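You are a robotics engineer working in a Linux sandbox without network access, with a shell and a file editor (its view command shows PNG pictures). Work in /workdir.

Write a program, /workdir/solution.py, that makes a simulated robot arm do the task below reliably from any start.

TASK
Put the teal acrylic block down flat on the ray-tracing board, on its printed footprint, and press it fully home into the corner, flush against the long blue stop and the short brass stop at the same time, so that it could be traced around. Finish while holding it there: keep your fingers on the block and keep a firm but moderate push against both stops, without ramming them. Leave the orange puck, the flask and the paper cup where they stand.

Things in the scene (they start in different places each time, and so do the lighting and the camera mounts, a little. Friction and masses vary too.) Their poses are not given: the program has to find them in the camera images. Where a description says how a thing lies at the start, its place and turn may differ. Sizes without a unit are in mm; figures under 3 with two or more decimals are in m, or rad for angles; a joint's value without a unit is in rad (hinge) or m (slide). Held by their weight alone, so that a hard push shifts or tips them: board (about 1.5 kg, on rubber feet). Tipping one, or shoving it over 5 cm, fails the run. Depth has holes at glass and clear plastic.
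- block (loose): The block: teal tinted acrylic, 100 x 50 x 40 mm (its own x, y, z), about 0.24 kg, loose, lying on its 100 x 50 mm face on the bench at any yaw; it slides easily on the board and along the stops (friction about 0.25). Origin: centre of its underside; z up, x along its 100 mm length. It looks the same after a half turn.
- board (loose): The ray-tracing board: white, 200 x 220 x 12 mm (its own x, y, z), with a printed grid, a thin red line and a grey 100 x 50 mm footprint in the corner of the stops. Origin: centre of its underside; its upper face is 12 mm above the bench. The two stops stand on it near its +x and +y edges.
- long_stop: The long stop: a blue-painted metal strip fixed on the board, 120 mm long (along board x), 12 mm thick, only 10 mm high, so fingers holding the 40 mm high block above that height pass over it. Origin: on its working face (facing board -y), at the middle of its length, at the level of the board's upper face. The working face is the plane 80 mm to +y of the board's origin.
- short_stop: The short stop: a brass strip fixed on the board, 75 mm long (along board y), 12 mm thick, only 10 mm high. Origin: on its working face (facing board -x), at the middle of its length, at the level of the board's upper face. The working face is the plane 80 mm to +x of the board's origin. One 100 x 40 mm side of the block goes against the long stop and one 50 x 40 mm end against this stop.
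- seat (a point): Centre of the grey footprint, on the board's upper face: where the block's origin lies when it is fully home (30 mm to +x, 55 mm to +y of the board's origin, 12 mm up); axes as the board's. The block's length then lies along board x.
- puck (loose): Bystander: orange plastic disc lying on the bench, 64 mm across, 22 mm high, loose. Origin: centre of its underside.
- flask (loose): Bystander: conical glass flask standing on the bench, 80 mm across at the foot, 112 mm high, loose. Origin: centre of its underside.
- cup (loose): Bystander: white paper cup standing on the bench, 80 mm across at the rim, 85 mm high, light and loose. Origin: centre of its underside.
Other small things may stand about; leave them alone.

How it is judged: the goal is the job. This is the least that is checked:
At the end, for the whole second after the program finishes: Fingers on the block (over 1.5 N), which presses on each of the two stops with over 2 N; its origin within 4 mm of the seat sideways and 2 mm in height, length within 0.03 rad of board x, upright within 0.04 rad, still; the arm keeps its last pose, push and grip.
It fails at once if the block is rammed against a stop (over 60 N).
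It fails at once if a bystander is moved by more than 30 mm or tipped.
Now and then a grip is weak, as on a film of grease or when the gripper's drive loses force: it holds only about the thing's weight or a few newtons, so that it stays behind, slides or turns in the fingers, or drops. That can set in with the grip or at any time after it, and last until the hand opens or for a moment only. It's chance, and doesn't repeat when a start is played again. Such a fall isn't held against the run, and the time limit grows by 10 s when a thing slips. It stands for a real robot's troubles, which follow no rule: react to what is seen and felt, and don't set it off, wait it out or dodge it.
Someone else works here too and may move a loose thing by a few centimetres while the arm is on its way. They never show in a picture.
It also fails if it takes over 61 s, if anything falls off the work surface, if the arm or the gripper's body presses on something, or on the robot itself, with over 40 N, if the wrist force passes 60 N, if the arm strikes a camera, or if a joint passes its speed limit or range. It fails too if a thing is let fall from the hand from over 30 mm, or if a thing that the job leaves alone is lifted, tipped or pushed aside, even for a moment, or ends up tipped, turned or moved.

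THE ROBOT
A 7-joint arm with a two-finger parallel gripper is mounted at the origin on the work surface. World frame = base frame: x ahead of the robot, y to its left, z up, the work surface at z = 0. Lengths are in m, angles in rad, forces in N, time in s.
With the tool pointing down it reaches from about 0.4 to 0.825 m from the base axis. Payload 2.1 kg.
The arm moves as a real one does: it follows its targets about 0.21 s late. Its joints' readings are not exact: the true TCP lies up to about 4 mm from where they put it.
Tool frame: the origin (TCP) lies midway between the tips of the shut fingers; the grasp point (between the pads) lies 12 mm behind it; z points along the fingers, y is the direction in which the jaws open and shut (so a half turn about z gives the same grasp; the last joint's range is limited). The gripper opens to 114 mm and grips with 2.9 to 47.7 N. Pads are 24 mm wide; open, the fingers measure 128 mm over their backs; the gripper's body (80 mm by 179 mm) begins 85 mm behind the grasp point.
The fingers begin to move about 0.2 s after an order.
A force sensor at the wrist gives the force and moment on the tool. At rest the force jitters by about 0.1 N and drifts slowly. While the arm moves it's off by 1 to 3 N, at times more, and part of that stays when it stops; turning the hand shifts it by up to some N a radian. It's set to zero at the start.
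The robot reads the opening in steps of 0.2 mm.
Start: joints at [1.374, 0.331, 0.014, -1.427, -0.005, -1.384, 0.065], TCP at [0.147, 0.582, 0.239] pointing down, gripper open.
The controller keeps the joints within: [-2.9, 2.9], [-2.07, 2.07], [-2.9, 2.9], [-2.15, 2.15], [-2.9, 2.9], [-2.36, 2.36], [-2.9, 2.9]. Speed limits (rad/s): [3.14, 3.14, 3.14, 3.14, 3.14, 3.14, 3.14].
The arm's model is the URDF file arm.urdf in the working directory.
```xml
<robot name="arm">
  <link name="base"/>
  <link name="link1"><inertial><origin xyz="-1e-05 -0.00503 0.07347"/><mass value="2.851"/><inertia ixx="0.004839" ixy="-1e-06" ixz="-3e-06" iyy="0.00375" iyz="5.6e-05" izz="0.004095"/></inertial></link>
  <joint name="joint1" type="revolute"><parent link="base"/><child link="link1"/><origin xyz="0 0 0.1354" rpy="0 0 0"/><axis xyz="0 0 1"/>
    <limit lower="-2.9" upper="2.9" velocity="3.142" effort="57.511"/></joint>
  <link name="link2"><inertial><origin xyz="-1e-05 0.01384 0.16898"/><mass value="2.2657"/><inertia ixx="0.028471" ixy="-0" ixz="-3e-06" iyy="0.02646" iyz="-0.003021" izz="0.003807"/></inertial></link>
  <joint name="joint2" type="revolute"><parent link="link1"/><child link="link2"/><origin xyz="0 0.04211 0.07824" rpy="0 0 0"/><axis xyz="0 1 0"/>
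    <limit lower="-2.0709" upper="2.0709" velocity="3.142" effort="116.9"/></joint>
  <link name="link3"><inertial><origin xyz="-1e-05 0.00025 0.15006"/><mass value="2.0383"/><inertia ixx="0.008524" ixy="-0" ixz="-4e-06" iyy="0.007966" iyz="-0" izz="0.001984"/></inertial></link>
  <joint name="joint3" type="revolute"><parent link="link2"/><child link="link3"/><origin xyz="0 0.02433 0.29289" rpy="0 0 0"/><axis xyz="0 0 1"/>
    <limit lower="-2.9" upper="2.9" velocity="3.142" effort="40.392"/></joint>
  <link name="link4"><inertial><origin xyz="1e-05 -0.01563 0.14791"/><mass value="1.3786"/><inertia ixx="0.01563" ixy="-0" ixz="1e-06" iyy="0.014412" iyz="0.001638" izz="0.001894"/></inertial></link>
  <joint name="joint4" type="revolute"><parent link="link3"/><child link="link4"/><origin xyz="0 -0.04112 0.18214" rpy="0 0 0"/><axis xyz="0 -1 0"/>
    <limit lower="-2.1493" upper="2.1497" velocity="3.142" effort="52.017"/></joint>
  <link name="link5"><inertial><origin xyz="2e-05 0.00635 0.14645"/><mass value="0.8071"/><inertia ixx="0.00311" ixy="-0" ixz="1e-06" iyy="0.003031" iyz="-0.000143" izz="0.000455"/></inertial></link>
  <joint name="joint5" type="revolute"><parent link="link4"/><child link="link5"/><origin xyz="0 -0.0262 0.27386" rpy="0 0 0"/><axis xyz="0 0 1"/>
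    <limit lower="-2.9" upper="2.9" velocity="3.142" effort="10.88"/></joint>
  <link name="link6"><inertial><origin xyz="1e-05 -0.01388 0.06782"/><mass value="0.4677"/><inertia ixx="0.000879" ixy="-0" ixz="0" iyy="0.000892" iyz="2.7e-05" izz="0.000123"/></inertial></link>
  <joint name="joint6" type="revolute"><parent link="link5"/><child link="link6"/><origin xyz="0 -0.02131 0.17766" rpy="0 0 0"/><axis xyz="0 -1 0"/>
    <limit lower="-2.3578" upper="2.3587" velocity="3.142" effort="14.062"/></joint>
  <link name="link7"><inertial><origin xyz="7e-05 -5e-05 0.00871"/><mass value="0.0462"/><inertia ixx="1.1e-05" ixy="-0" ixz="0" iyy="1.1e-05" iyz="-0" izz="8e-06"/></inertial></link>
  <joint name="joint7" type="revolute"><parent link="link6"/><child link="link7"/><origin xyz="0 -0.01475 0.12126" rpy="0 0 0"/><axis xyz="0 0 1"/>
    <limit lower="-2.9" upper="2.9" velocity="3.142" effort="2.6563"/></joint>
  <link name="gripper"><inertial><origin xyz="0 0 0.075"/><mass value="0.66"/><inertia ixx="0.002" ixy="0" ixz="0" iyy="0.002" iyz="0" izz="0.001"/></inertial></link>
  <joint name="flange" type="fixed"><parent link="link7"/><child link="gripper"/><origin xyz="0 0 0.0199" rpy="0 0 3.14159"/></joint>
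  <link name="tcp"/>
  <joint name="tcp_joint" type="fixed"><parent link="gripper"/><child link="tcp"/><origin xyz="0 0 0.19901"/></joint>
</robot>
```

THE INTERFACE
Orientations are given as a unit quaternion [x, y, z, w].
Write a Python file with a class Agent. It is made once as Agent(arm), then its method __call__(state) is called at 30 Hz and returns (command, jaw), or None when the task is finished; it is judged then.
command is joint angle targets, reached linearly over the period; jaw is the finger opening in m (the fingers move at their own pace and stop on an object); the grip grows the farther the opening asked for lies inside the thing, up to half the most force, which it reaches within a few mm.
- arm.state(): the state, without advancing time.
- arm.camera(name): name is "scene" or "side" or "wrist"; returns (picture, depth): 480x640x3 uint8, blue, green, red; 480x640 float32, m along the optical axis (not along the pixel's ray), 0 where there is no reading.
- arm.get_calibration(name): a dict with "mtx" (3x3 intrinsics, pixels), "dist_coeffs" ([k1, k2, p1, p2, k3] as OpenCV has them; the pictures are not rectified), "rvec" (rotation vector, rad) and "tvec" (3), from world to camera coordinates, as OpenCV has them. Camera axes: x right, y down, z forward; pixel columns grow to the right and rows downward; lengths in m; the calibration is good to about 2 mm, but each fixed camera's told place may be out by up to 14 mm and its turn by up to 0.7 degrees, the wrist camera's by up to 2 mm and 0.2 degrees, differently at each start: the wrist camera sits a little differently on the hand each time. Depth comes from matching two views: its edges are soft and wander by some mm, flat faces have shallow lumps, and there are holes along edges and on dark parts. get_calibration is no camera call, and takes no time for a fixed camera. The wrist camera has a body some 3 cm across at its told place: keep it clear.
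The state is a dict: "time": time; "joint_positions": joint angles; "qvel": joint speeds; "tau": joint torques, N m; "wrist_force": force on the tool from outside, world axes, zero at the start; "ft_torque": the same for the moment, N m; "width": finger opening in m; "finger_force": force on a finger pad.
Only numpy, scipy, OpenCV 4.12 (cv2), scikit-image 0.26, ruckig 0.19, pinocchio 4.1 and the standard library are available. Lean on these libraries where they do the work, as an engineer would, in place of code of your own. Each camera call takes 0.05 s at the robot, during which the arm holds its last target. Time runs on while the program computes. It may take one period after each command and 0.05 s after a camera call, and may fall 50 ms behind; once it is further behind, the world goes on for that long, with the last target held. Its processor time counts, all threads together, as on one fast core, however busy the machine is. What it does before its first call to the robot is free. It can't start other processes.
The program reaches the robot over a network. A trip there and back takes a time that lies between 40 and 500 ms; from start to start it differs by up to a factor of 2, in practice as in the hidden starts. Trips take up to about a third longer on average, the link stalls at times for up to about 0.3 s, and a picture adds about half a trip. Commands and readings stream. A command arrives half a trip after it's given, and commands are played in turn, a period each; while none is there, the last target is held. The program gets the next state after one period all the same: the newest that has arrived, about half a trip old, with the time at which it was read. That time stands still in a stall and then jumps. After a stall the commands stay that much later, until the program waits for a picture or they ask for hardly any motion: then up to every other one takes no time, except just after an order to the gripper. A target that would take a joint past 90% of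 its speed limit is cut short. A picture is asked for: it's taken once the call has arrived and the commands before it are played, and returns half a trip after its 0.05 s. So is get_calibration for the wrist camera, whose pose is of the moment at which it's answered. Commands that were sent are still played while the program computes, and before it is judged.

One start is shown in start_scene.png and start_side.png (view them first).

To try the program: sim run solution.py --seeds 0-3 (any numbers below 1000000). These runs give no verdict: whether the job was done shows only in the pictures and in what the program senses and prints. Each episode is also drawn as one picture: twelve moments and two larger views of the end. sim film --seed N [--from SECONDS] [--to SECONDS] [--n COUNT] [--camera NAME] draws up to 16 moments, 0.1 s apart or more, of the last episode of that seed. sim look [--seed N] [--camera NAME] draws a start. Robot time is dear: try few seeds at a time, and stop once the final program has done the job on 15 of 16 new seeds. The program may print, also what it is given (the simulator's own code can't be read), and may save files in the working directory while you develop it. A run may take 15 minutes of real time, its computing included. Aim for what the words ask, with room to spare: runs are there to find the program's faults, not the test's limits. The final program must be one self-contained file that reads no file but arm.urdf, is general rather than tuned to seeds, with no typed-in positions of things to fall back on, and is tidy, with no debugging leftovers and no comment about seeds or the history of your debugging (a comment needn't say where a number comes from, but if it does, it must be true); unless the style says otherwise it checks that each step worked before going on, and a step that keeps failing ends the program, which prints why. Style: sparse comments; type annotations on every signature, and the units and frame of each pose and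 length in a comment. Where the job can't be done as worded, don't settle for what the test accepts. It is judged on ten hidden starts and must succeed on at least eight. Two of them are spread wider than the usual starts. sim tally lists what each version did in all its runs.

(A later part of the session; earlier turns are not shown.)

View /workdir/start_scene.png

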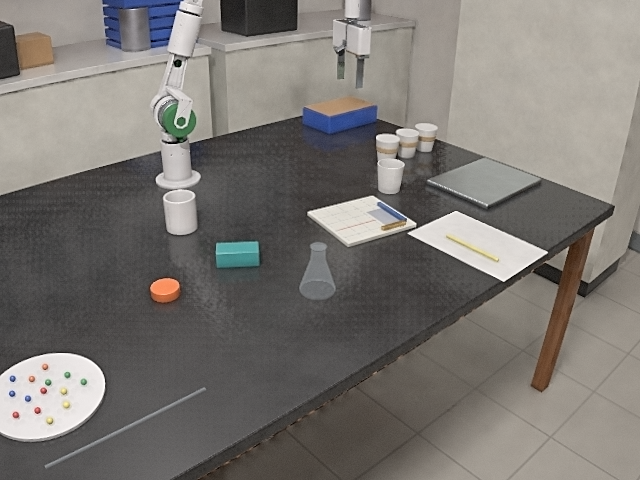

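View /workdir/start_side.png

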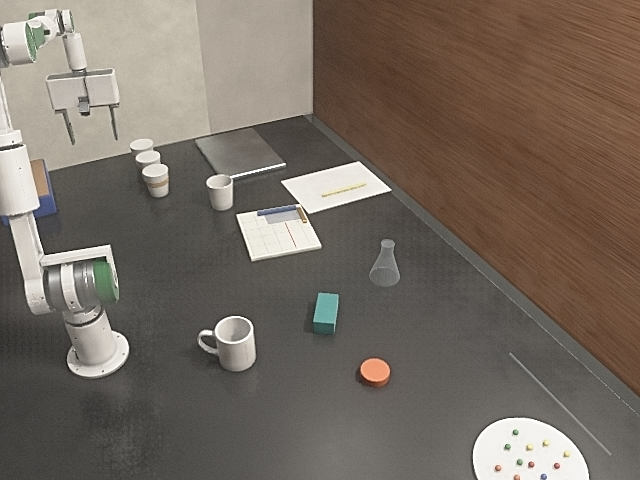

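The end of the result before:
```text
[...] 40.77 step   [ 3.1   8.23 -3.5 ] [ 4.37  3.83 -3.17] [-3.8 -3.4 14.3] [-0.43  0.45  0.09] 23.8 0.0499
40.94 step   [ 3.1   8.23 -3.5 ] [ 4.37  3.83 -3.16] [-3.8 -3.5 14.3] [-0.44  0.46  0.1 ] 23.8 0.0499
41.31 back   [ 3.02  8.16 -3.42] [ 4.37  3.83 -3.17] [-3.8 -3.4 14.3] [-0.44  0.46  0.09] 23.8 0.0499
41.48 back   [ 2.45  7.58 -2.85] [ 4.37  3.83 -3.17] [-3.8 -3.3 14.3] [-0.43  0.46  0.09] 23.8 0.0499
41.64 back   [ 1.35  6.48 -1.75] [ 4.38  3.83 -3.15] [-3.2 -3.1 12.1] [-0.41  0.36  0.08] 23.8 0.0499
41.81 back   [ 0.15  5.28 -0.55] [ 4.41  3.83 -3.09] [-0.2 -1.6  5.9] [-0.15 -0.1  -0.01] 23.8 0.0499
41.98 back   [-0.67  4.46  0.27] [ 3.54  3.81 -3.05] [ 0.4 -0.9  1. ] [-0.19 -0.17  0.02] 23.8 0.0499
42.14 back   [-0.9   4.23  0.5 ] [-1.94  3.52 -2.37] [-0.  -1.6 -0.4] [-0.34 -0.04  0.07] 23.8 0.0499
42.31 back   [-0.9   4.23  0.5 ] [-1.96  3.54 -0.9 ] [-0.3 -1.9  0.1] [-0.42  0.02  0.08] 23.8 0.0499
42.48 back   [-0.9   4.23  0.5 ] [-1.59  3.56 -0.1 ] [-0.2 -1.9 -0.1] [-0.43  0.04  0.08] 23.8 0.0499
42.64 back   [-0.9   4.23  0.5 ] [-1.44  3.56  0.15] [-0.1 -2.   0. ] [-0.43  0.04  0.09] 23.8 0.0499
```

```bash
cd /workdir; cp data/exp.pkl data/exp1.pkl; cat p_see.py p_move.py > lib.py; cat > t4.py <<'E'
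from lib import *
import pickle
rec,log=pickle.load(open('data/exp1.pkl','rb')); k=Kinematics()
np.set_printoptions(suppress=True,linewidth=220)
i0=[i for i,l in enumerate(log) if l['ph']=='zero'][0]
y=np.mean([yaw_of(l['tcp']) for l in log[i0:i0+10]])
l0=log[i0+5]; q=l0['joint_positions']
g=lambda q:pin.computeGeneralizedGravity(k.model,k.data,q).copy()
print(q); J=pin.computeFrameJacobian(k.model,k.data,q,k.tcp,pin.LOCAL_WORLD_ALIGNED); print(J.round(3))
for i in range(i0,len(log)-8,8):
    l=log[i]; q=k.inverse(log[i-6]['p'],y,q)
    tau=np.mean([m['tau'] for m in log[i:i+4]],0)-g(l['joint_positions']); F=np.mean([m['wrist_force'] for m in log[i:i+4]],0)-rec[-1]['F0']
    print(f"{l['time']:.1f} {l['ph']:6}",((q-l['joint_positions'])*1e3).round(1),tau.round(2),(-J[:3].T@F).round(2)[[0,1,3,4,5]])
ims=[r['im'] for r in rec if r.get('n')=='wrist']; print(len(ims))
cv2.imwrite('m.png',np.vstack([np.hstack(ims[1:4]),np.hstack(ims[4:7]),np.hstack(ims[6:9])]))
E
python3 t4.py
```

View /workdir/m.png

```text
[ 0.37441031  0.29626449  0.00019006 -1.99794601 -0.00005295 -0.84740893  0.72365186]
[[-0.14  -0.172 -0.095  0.595 -0.116  0.317 -0.   ]
 [ 0.458 -0.068  0.511  0.234  0.229  0.124  0.   ]
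 [ 0.    -0.477 -0.03   0.338 -0.027 -0.     0.   ]
 [ 0.    -0.366  0.272  0.366  0.698  0.366 -0.   ]
 [ 0.     0.931  0.107 -0.931  0.274 -0.931  0.   ]
 [ 1.     0.     0.956 -0.    -0.662 -0.    -1.   ]]
18.0 zero   [ 0.   0.  -0.2 -0.   0.   0.2 -0.2] [ 1.3   3.   -0.47 -1.16 -0.14  0.26  0.05] [ 0.01 -0.    0.08 -0.    0.05]
18.5 zero   [ 0.   0.  -0.2  0.   0.1  0.  -0.2] [ 1.31  3.01 -0.61 -1.16 -0.12  0.25  0.04] [-0.02 -0.01  0.02 -0.01  0.01]
18.8 ramp2  [ 0.   0.  -0.2 -0.   0.1  0.  -0.2] [ 1.3   3.18 -0.72 -1.21 -0.1   0.27  0.06] [ 0.03  0.07 -0.07  0.02 -0.02]
19.0 ramp2  [ 0.   0.4 -0.2 -0.4  0.1  0.6 -0.2] [ 1.3   3.02 -0.79 -1.24 -0.07  0.26  0.06] [-0.14  0.06 -0.09 -0.07 -0.03]
19.3 ramp2  [ 0.   0.5 -0.2 -0.2  0.1  0.7 -0.2] [ 1.31  3.03 -0.94 -1.17 -0.05  0.25  0.06] [-0.04  0.01  0.02 -0.02  0.02]
19.6 ramp2  [-0.   0.3 -0.2 -0.2  0.1  0.5 -0.2] [ 1.3   3.01 -1.07 -1.16 -0.03  0.26  0.05] [-0.05 -0.03  0.1  -0.03  0.05]
19.8 ramp2  [ 0.   0.3 -0.2 -0.2  0.1  0.5 -0.2] [ 1.3   3.01 -1.03 -1.17  0.01  0.26  0.05] [-0.08 -0.06  0.13 -0.05  0.06]
20.1 ramp2  [-0.   0.3  0.1 -0.2  0.1  0.5 -0.2] [ 1.29  3.02 -0.93 -1.17  0.03  0.25  0.05] [-0.06 -0.11  0.16 -0.04  0.05]
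20.4 ramp2  [-0.   0.4  0.1 -0.3  0.1  0.8 -0.3] [ 1.27  3.57 -0.86 -1.43  0.06  0.34  0.05] [-0.11  0.48 -0.07 -0.05  0.18]
20.6 hold   [-0.   0.9  0.2 -0.9  0.3  1.2 -0.6] [ 1.24  4.81 -0.76 -2.15  0.17  0.55  0.02] [-0.2   1.82 -0.68 -0.05  0.41]
20.9 hold   [-0.1  1.2  0.2 -1.1  0.5  1.4 -0.8] [ 1.22  6.34 -0.7  -2.74  0.32  0.84 -0.02] [-0.31  3.6  -1.54 -0.03  0.68]
21.2 hold   [-0.1  1.2  0.2 -1.1  0.5  1.4 -0.8] [ 1.22  6.41 -0.7  -2.76  0.32  0.86 -0.03] [-0.35  3.65 -1.53 -0.05  0.71]
21.4 hold   [-0.1  1.2  0.2 -1.1  0.5  1.4 -0.8] [ 1.22  6.39 -0.7  -2.77  0.32  0.86 -0.03] [-0.38  3.66 -1.57 -0.07  0.68]
21.7 hold   [-0.1  1.2  0.2 -1.1  0.5  1.4 -0.8] [ 1.21  6.4  -0.69 -2.77  0.32  0.86 -0.03] [-0.36  3.67 -1.58 -0.05  0.69]
22.0 hold   [-0.1  1.2  0.2 -1.1  0.5  1.4 -0.8] [ 1.21  6.41 -0.69 -2.76  0.32  0.87 -0.03] [-0.35  3.69 -1.58 -0.04  0.7 ]
22.2 hold   [-0.1  1.2  0.2 -1.1  0.5  1.4 -0.8] [ 1.22  6.4  -0.69 -2.76  0.32  0.87 -0.02] [-0.36  3.68 -1.61 -0.05  0.67]
22.5 hold   [-0.1  1.2  0.2 -1.1  0.5  1.4 -0.8] [ 1.21  6.4  -0.69 -2.76  0.33  0.87 -0.03] [-0.34  3.63 -1.51 -0.04  0.71]
22.8 ramp1  [-0.1  1.2  0.2 -1.1  0.5  1.4 -0.8] [ 1.18  6.52 -0.7  -2.7   0.31  0.86 -0.02] [-0.29  3.63 -1.51 -0.02  0.71]
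23.0 ramp1  [ 0.2  1.5  0.3 -0.5  0.9  1.3 -0.6] [ 1.25  6.85 -0.52 -2.24  0.33  0.8  -0.01] [-0.13  4.23 -1.95  0.1   0.71]
23.3 ramp1  [ 0.4  1.9  0.6  0.2  1.6  1.1 -0.5] [ 1.28  7.35 -0.44 -1.68  0.31  0.71 -0.02] [-0.16  4.92 -2.43  0.12  0.71]
23.6 ramp1  [ 0.4  2.2  0.8  0.9  2.9  1.1 -1.1] [ 1.3   7.85 -0.38 -1.11  0.33  0.62 -0.04] [-0.09  5.46 -2.66  0.18  0.82]
23.8 ramp1  [ 0.4  2.6  0.9  1.6  4.   1.  -1.7] [ 1.33  8.36 -0.3  -0.54  0.32  0.53 -0.06] [-0.07  6.1  -3.01  0.22  0.88]
24.1 ramp1  [ 0.9  2.8  1.   2.   4.5  1.2 -1.2] [ 1.37  8.58 -0.32 -0.4   0.33  0.57 -0.02] [-0.03  6.29 -2.86  0.23  1.08]
24.4 ramp1  [ 1.9  3.   1.   2.3  4.4  1.8 -0.3] [ 1.37  8.81 -0.31 -0.23  0.32  0.67  0.  ] [ 0.05  6.41 -2.6   0.26  1.3 ]
24.6 ramp1  [2.8 3.1 1.  2.5 4.2 2.4 0.6] [ 1.36  9.01 -0.21 -0.1   0.32  0.79  0.05] [ 0.1   6.54 -2.37  0.28  1.52]
24.9 ramp1  [3.2 3.1 1.3 2.4 4.3 2.2 0.7] [ 1.39  8.93 -0.13 -0.13  0.33  0.77  0.05] [ 0.1   6.54 -2.51  0.29  1.42]
25.2 ramp1  [3.4 3.2 2.2 2.6 3.7 2.6 2. ] [ 1.39  8.86 -0.13 -0.11  0.32  0.8   0.06] [ 0.14  6.39 -2.53  0.31  1.34]
25.4 ramp1  [3.5 3.1 2.9 2.6 3.7 2.4 2.1] [ 1.41  8.98 -0.13 -0.02  0.32  0.79  0.04] [ 0.13  6.42 -2.24  0.28  1.55]
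25.7 ramp1  [3.5 3.  3.7 2.6 3.6 2.2 2.2] [ 1.44  8.9  -0.14 -0.03  0.32  0.74  0.05] [ 0.17  6.3  -2.23  0.3   1.5 ]
26.0 ramp1  [3.5 3.1 5.  2.7 2.6 2.  3.7] [ 1.44  8.74 -0.13 -0.07  0.33  0.76  0.05] [ 0.17  6.2  -2.44  0.31  1.31]
26.2 ramp1  [3.5 3.1 5.7 2.7 2.6 2.3 4.1] [ 1.42  8.89 -0.13  0.03  0.32  0.77  0.04] [ 0.13  6.34 -2.33  0.29  1.45]
26.5 ramp1  [3.5 3.  6.5 2.7 2.5 2.1 4.2] [ 1.45  8.83 -0.13  0.03  0.32  0.73  0.06] [ 0.2   6.23 -2.18  0.31  1.5 ]
26.8 ramp1  [3.6 2.9 7.1 2.7 2.6 1.9 4.7] [ 1.57  8.68 -0.09 -0.    0.32  0.75  0.05] [ 0.41  6.07 -2.13  0.42  1.46]
27.0 hold   [3.7 3.  7.3 2.9 3.5 2.5 4.4] [1.64 8.68 0.06 0.05 0.33 0.78 0.05] [ 0.32  5.96 -2.06  0.37  1.46]
27.3 hold   [3.6 2.8 7.3 2.6 4.1 2.2 5. ] [1.68 8.76 0.04 0.1  0.32 0.74 0.05] [ 0.4   6.09 -1.96  0.4   1.58]
27.6 hold   [3.6 2.8 7.3 2.6 4.2 2.3 4.8] [1.69 8.78 0.03 0.1  0.32 0.73 0.04] [ 0.44  6.06 -1.91  0.42  1.6 ]
27.8 hold   [3.6 2.8 7.3 2.6 4.2 2.3 4.8] [1.69 8.79 0.04 0.1  0.32 0.74 0.04] [ 0.4   6.08 -1.95  0.4   1.58]
28.1 hold   [3.6 2.8 7.3 2.6 4.2 2.3 4.8] [1.69 8.78 0.05 0.1  0.32 0.73 0.06] [ 0.4   6.09 -1.95  0.41  1.59]
28.4 hold   [3.6 2.8 7.3 2.6 4.2 2.3 4.8] [1.71 8.76 0.02 0.12 0.34 0.73 0.04] [ 0.39  6.03 -1.88  0.39  1.61]
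28.6 hold   [3.6 2.8 7.3 2.6 4.2 2.3 4.8] [1.7  8.78 0.04 0.11 0.32 0.71 0.04] [ 0.42  6.11 -2.01  0.42  1.56]
28.9 hold   [3.6 2.8 7.3 2.6 4.3 2.3 4.8] [1.68 8.78 0.03 0.11 0.33 0.73 0.05] [ 0.43  6.08 -1.95  0.42  1.59]
29.2 ramp0  [3.6 2.8 7.3 2.6 4.3 2.3 4.8] [1.53 9.04 0.03 0.24 0.32 0.71 0.05] [ 0.4   6.14 -1.99  0.4   1.58]
29.4 ramp0  [2.8 3.  7.3 2.8 4.1 1.9 5.7] [ 0.95  8.71  0.03  0.06  0.32  0.75 -0.02] [ 0.36  6.05 -2.04  0.39  1.51]
29.7 ramp0  [2.1 3.  7.3 2.9 4.  1.9 6.5] [ 0.35  8.7   0.04  0.06  0.32  0.75 -0.05] [ 0.32  6.04 -2.08  0.37  1.48]
30.0 ramp0  [1.4 3.  7.3 2.9 3.9 1.9 7.2] [-0.24  8.69  0.04  0.05  0.31  0.74 -0.06] [ 0.4   6.05 -2.05  0.41  1.5 ]
30.2 ramp0  [0.6 3.  7.3 2.9 3.7 1.9 7.7] [-0.85  8.7   0.03  0.05  0.32  0.74 -0.04] [ 0.28  6.06 -2.1   0.35  1.47]
30.5 ramp0  [-0.1  3.   7.3  2.8  3.6  1.9  7.7] [-1.16  8.7   0.04  0.04  0.32  0.73 -0.03] [ 0.29  5.91 -1.96  0.34  1.5 ]
30.8 ramp0  [-0.2  3.1  7.3  3.   2.4  2.3  8.2] [-1.2   8.94  0.04  0.13  0.32  0.81 -0.01] [ 0.2   6.13 -1.86  0.29  1.67]
31.0 hold   [-0.3  3.2  7.3  3.   1.5  3.1  8.7] [-1.28  9.14  0.04  0.24  0.32  0.92  0.01] [ 0.15  6.3  -1.72  0.26  1.84]
31.3 hold   [-0.2  3.1  7.3  2.9  1.3  3.4  8.9] [-1.31  9.16  0.04  0.27  0.33  0.95  0.01] [ 0.16  6.3  -1.72  0.26  1.84]
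31.6 hold   [-0.2  3.1  7.3  2.9  1.3  3.4  8.9] [-1.29  9.17  0.04  0.27  0.32  0.95  0.01] [ 0.15  6.31 -1.72  0.26  1.85]
31.8 hold   [-0.2  3.1  7.3  2.8  1.3  3.4  9. ] [-1.31  9.18  0.04  0.28  0.32  0.95  0.  ] [ 0.16  6.33 -1.73  0.26  1.84]
32.1 hold   [-0.2  3.1  7.3  2.8  1.3  3.4  8.9] [-1.31  9.18  0.05  0.27  0.32  0.95 -0.  ] [ 0.12  6.31 -1.69  0.24  1.86]
32.4 hold   [-0.2  3.1  7.3  2.8  1.3  3.4  8.9] [-1.3   9.18  0.03  0.28  0.32  0.95  0.01] [ 0.12  6.27 -1.66  0.24  1.87]
32.6 hold   [-0.2  3.1  7.3  2.8  1.3  3.4  8.9] [-1.31  9.18  0.04  0.28  0.32  0.95  0.  ] [ 0.13  6.33 -1.69  0.24  1.88]
33.1 step   [-0.2  3.1  7.3  2.9  1.3  3.4  9. ] [-1.35  9.33  0.03  0.35  0.33  0.95  0.01] [ 0.15  6.31 -1.7   0.26  1.86]
33.4 step   [-0.4  3.3  7.   3.1  1.1  3.8  9.3] [-1.36  9.34  0.03  0.34  0.32  1.04  0.02] [ 0.14  6.46 -1.57  0.24  2.02]
33.6 step   [-0.4  3.2  7.   3.   1.1  3.9  9.4] [-1.37  9.36  0.04  0.36  0.32  1.05  0.02] [ 0.12  6.48 -1.55  0.23  2.04]
33.9 step   [-0.4  3.2  7.   3.   1.1  3.9  9.4] [-1.36  9.35  0.04  0.37  0.31  1.05  0.03] [ 0.18  6.5  -1.58  0.26  2.03]
34.2 step   [-0.4  3.2  7.   3.   1.1  3.9  9.4] [-1.37  9.36  0.03  0.36  0.33  1.05  0.03] [ 0.14  6.48 -1.59  0.25  2.01]
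34.4 step   [-0.4  3.2  7.1  3.   1.1  3.9  9.4] [-1.37  9.36  0.05  0.37  0.33  1.06  0.03] [ 0.11  6.51 -1.63  0.23  2.  ]
34.7 step   [-0.4  3.2  7.1  3.   1.1  3.9  9.4] [-1.36  9.35  0.04  0.37  0.33  1.06  0.03] [ 0.15  6.47 -1.53  0.24  2.05]
35.0 step   [-0.4  3.2  7.   3.   1.1  3.9  9.4] [-1.36  9.35  0.03  0.36  0.32  1.06  0.03] [ 0.14  6.47 -1.57  0.24  2.03]
35.2 step   [ 0.4  3.6  7.1  3.5  1.2  3.8 10.5] [-0.76  9.26  0.03  0.35  0.33  1.05  0.07] [ 0.25  6.42 -1.7   0.31  1.91]
35.5 step   [ 0.4  3.2  6.7  3.1  2.4  3.9 10.6] [-0.72  9.34  0.04  0.38  0.33  1.07  0.09] [ 0.24  6.45 -1.65  0.3   1.96]
35.8 step   [ 0.4  3.2  6.7  3.   2.4  4.  10.6] [-0.73  9.34  0.04  0.39  0.32  1.07  0.1 ] [ 0.23  6.48 -1.73  0.3   1.92]
36.0 step   [ 0.4  3.2  6.7  3.   2.4  4.  10.6] [-0.73  9.35  0.03  0.38  0.32  1.07  0.1 ] [ 0.18  6.49 -1.74  0.28  1.92]
36.3 step   [ 0.4  3.2  6.7  3.   2.4  4.  10.6] [-0.72  9.35  0.03  0.39  0.31  1.07  0.1 ] [ 0.22  6.47 -1.72  0.3   1.92]
36.6 step   [ 0.4  3.2  6.7  3.   2.4  4.  10.6] [-0.73  9.35  0.03  0.39  0.33  1.07  0.09] [ 0.24  6.45 -1.71  0.3   1.92]
36.8 step   [ 0.4  3.2  6.7  3.   2.4  4.  10.6] [-0.73  9.35  0.04  0.38  0.32  1.06  0.11] [ 0.25  6.45 -1.68  0.31  1.94]
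37.1 step   [ 0.4  3.2  6.7  3.   2.4  4.  10.6] [-0.73  8.94  0.04  0.46  0.33  1.04  0.11] [ 0.21  6.43 -1.7   0.29  1.91]
37.4 step   [ 0.4  2.4  6.6  3.3  2.5  3.1 10.5] [-0.72  8.12  0.03  0.53  0.32  0.92  0.11] [ 0.22  5.95 -1.59  0.28  1.76]
37.6 step   [ 0.4  2.4  6.6  3.3  2.6  3.1 10.4] [-0.73  8.08  0.05  0.56  0.32  0.9   0.1 ] [ 0.23  5.9  -1.63  0.29  1.71]
37.9 step   [ 0.4  2.4  6.6  3.3  2.6  3.1 10.4] [-0.73  8.07  0.04  0.54  0.32  0.9   0.1 ] [ 0.22  5.95 -1.66  0.29  1.72]
38.2 step   [ 0.4  2.4  6.6  3.3  2.6  3.1 10.4] [-0.72  8.09  0.03  0.54  0.31  0.91  0.11] [ 0.22  5.91 -1.64  0.29  1.71]
38.4 step   [ 0.4  2.4  6.6  3.3  2.6  3.1 10.4] [-0.72  8.08  0.03  0.54  0.33  0.91  0.11] [ 0.26  5.91 -1.65  0.31  1.7 ]
38.7 step   [ 0.4  2.4  6.6  3.3  2.6  3.1 10.4] [-0.73  8.07  0.04  0.55  0.33  0.89  0.11] [ 0.23  5.95 -1.67  0.29  1.7 ]
39.0 step   [ 0.4  2.4  6.6  3.3  2.6  3.1 10.4] [-0.72  8.07  0.03  0.54  0.32  0.9   0.11] [ 0.23  5.93 -1.65  0.29  1.71]
39.2 step   [ 0.2 -0.   6.6 -0.2  2.6  4.2 10.2] [-0.89  4.69  0.03 -1.39  0.33  1.17  0.09] [ 0.21  5.93 -1.64  0.28  1.72]
39.5 step   [ 0.2 -0.   6.6 -0.2  2.6  4.2 10.2] [-0.9   4.09  0.04 -1.97  0.33  1.31  0.08] [ 0.25  5.91 -1.63  0.3   1.72]
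39.8 step   [ 0.2 -0.   6.6 -0.2  2.6  4.2 10.2] [-0.9   4.06  0.03 -2.02  0.33  1.31  0.08] [ 0.23  5.91 -1.61  0.29  1.73]
40.0 step   [ 0.2 -0.   6.6 -0.2  2.6  4.2 10.2] [-0.9   4.05  0.04 -2.02  0.33  1.32  0.08] [ 0.23  5.87 -1.55  0.29  1.75]
40.3 step   [ 0.2 -0.   6.6 -0.2  2.6  4.2 10.2] [-0.9   4.05  0.04 -2.02  0.32  1.32  0.07] [ 0.23  5.91 -1.65  0.29  1.71]
40.6 step   [ 0.2 -0.   6.6 -0.2  2.6  4.2 10.2] [-0.89  4.05  0.04 -2.02  0.33  1.32  0.08] [ 0.24  5.89 -1.59  0.29  1.73]
40.8 step   [ 0.2 -0.   6.6 -0.2  2.6  4.2 10.2] [-0.9   4.05  0.05 -2.02  0.33  1.32  0.09] [ 0.26  5.89 -1.6   0.31  1.73]
41.3 back   [ 0.2 -0.   6.6 -0.2  2.6  4.2 10.2] [-0.91  4.    0.03 -2.04  0.33  1.33  0.08] [ 0.24  5.89 -1.58  0.29  1.74]
41.6 back   [ 0.1 -1.   6.6 -0.8  2.6  3.9 10.2] [-1.02  1.28  0.03 -2.75  0.31  1.14  0.07] [ 0.26  5.49 -1.44  0.29  1.64]
41.8 back   [ 0.2 -4.9  4.7 -2.2  5.8 -1.3  7.1] [-0.76 -3.23  0.48 -2.39  0.56  0.07  0.06] [ 0.68  1.9  -1.09  0.45  0.18]
42.1 back   [ 0.3 -5.   0.9  0.4 -2.5  1.2  4. ] [-0.65 -5.53  1.41 -0.44  0.25  0.07  0.12] [ 0.55 -0.32  0.84  0.23  0.41]
42.4 back   [ 0.2 -1.5  0.4  0.8 -1.3  0.8  1.5] [-0.48 -5.76  1.46 -0.11  0.07  0.22  0.15] [ 0.71 -0.31  0.92  0.32  0.47]
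42.6 back   [ 0.2 -0.2  0.1  0.8  0.1  0.9  0.4] [-0.3  -5.83  1.47  0.5   0.07  0.57  0.16] [ 0.73 -0.26  0.91  0.33  0.48]
9
```

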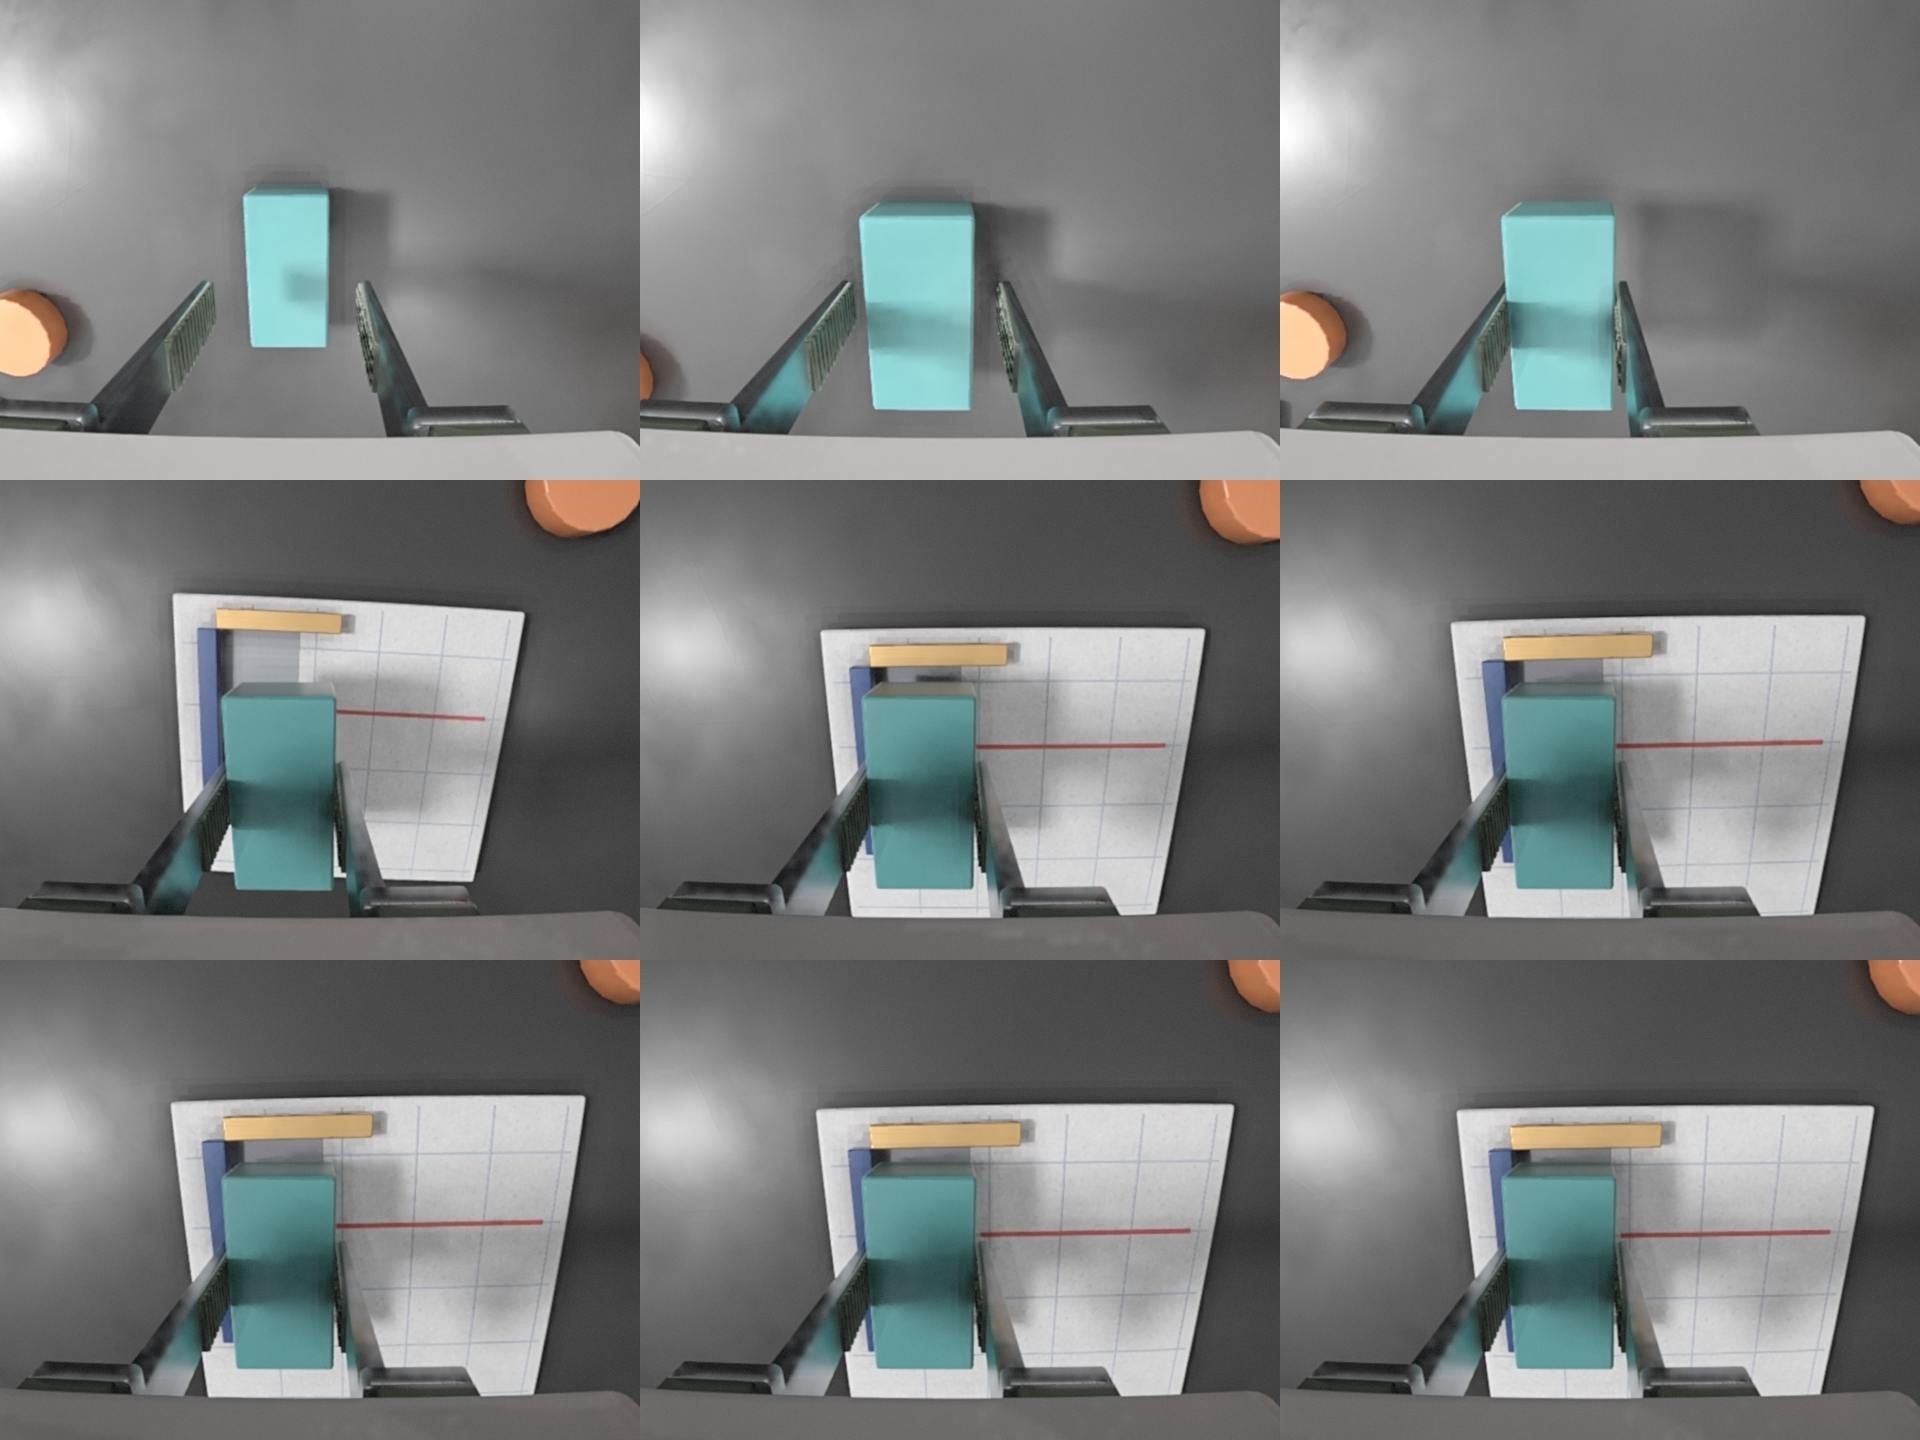

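```bash
cd /workdir; cat > t5.py <<'E'
from lib import *
import pickle,glob
k=Kinematics(); q0=np.array([0,.3,0,-1.9,0,-.9,0])
for z in (.018,.03,.07,.2):
  for r in (.38,.39,.40,.41,.42,.78,.8,.82):
    try: print(z,r,k.inverse(np.array([r,0,z]),0,q0).round(2)[[1,3,5]],end=' | ')
    except RuntimeError: print(z,r,'no',end=' | ')
  print()
rec,log=pickle.load(open('data/exp1.pkl','rb'))
r=[r for r in rec if r.get('n')=='wrist'][0]; L=Lens(r['c']); P=apply(np.linalg.inv(r['tcp'])@r['pose'],L.rays*r['dp'][...,None])
for u,v in ((470,415),(500,420),(50,415),(320,445),(320,470),(600,450),(450,410)): print(u,v,P[v,u].round(3))
T=[]
for fn in sorted(glob.glob('starts/*')):
    vs=[]
    for r in pickle.load(open(fn,'rb')):
        L=Lens(r['c']); vs.append(View(r['im'],r['dp'],L,L.pose))
    o=find_obstacles(vs); im=np.zeros((480,270,3),'u1')
    for p in o[::-1]: cv2.circle(im,(int((p[0]-.1)*300),int((.8-p[1])*300)),2,[int(c) for c in cv2.applyColorMap(np.uint8([[p[2]/.171*255]]),2)[0,0]],-1)
    b=spot_block(vs[0]); cv2.circle(im,(int((b[0,3]-.1)*300),int((.8-b[1,3])*300)),15,(255,255,255)); im[:,-1]=255;T.append(im)
cv2.imwrite('m.png',np.vstack([np.hstack(T[:7]),np.hstack(T[7:])]))
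E
python3 t5.py
```

View /workdir/m.png

```text
0.018 0.38 no | 0.018 0.39 no | 0.018 0.4 no | 0.018 0.41 no | 0.018 0.42 no | 0.018 0.78 [ 0.86 -1.09 -1.19] | 0.018 0.8 [ 0.9  -1.   -1.23] | 0.018 0.82 [ 0.95 -0.91 -1.28] | 
0.03 0.38 no | 0.03 0.39 no | 0.03 0.4 no | 0.03 0.41 no | 0.03 0.42 no | 0.03 0.78 [ 0.85 -1.08 -1.21] | 0.03 0.8 [ 0.89 -0.99 -1.25] | 0.03 0.82 [ 0.94 -0.9  -1.3 ] | 
0.07 0.38 no | 0.07 0.39 no | 0.07 0.4 no | 0.07 0.41 [ 0.11 -2.12 -0.91] | 0.07 0.42 [ 0.13 -2.1  -0.92] | 0.07 0.78 [ 0.82 -1.04 -1.28] | 0.07 0.8 [ 0.87 -0.96 -1.32] | 0.07 0.82 [ 0.92 -0.86 -1.37] | 
0.2 0.38 [-0.1  -2.   -1.24] | 0.2 0.39 [-0.08 -1.98 -1.24] | 0.2 0.4 [-0.06 -1.96 -1.24] | 0.2 0.41 [-0.04 -1.94 -1.24] | 0.2 0.42 [-0.02 -1.92 -1.24] | 0.2 0.78 [ 0.76 -0.85 -1.53] | 0.2 0.8 [ 0.82 -0.74 -1.58] | 0.2 0.82 [ 0.89 -0.62 -1.63] | 
470 415 [ 0.017  0.055 -0.105]
500 420 [ 0.017  0.062 -0.106]
50 415 [ 0.018 -0.048 -0.107]
320 445 [ 0.021  0.018 -0.117]
320 470 [ 0.023  0.018 -0.125]
600 450 [ 0.022  0.075 -0.121]
450 410 [ 0.018  0.05  -0.104]
```

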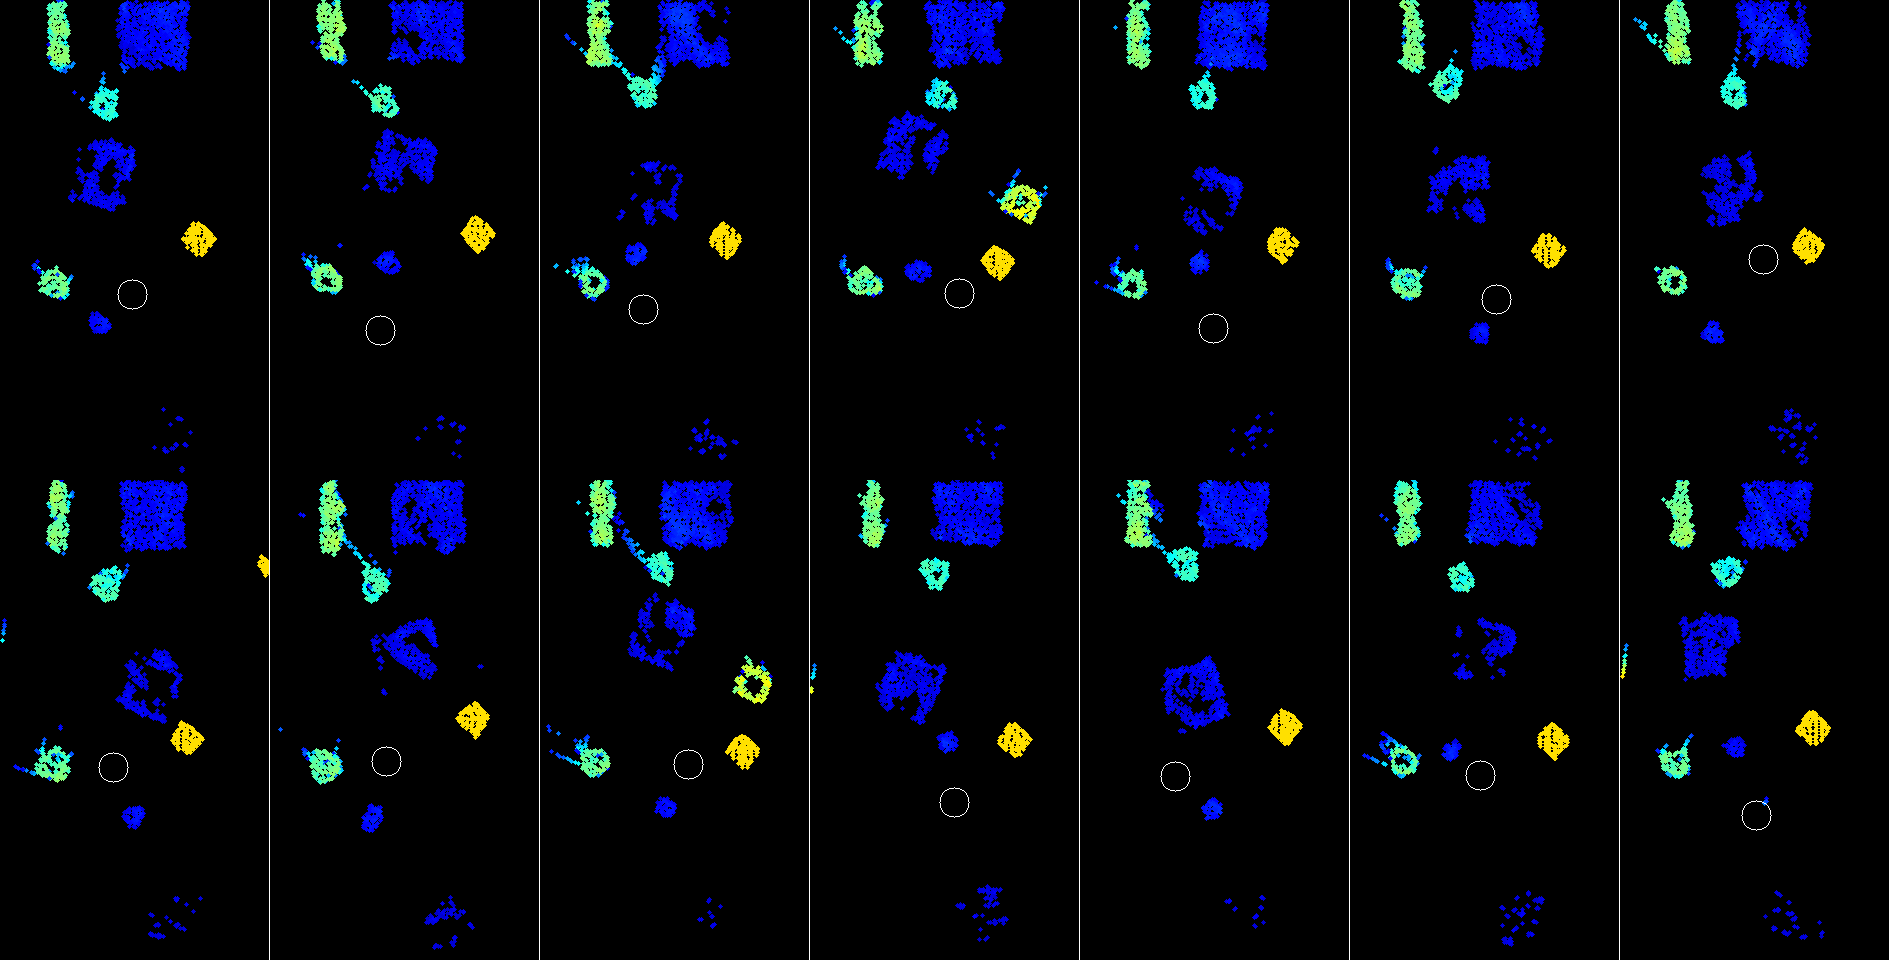

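```bash
cd /workdir; cat > t6.py <<'E'
from lib import *
k=Kinematics()
def ik(position,q3):
    joints=np.array([0,.3,0,-1.9,0,-.9,0]); rotation=np.diag([1,-1,-1.])
    for _ in range(100):
        pose=k.forward(joints); error=np.r_[position-pose[:3,3],pin.log3(rotation@pose[:3,:3].T),q3-joints[2]]
        J=np.vstack([pin.computeFrameJacobian(k.model,k.data,joints,k.tcp,pin.LOCAL_WORLD_ALIGNED),np.eye(7)[2]])
        s=np.linalg.solve(J,error); joints=joints+s*min(1,.2/(1e-9+abs(s).max()))
    return joints
for r in (.44,.42,.40,.38):
    print(r,[(q3,ik(np.array([r,0,.018]),q3)[3].round(3)) for q3 in (-.9,-.6,-.3,0,.3,.6,.9)])
print(ik(np.array([.39,0,.018]),.7).round(2),ik(np.array([.39,0,.018]),-.7).round(2))
E
python3 t6.py | sed 's/np.float64//g'
```

```text
0.44 [(-0.9, (-1.956)), (-0.6, (-2.001)), (-0.3, (-2.049)), (0, (-2.1)), (0.3, (-2.149)), (0.6, (-2.195)), (0.9, (-2.235))]
0.42 [(-0.9, (-2.005)), (-0.6, (-2.05)), (-0.3, (-2.098)), (0, (-2.147)), (0.3, (-2.195)), (0.6, (-2.239)), (0.9, (-2.278))]
0.4 [(-0.9, (-2.054)), (-0.6, (-2.098)), (-0.3, (-2.145)), (0, (-2.193)), (0.3, (-2.24)), (0.6, (-2.283)), (0.9, (-2.32))]
0.38 [(-0.9, (-2.103)), (-0.6, (-2.146)), (-0.3, (-2.192)), (0, (-2.238)), (0.3, (-2.284)), (0.6, (-2.326)), (0.9, (-2.362))]
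[-0.54  0.08  0.7  -2.32 -0.07 -0.77  0.21] [ 0.72  0.34 -0.7  -2.11  0.31 -0.79 -0.17]
```

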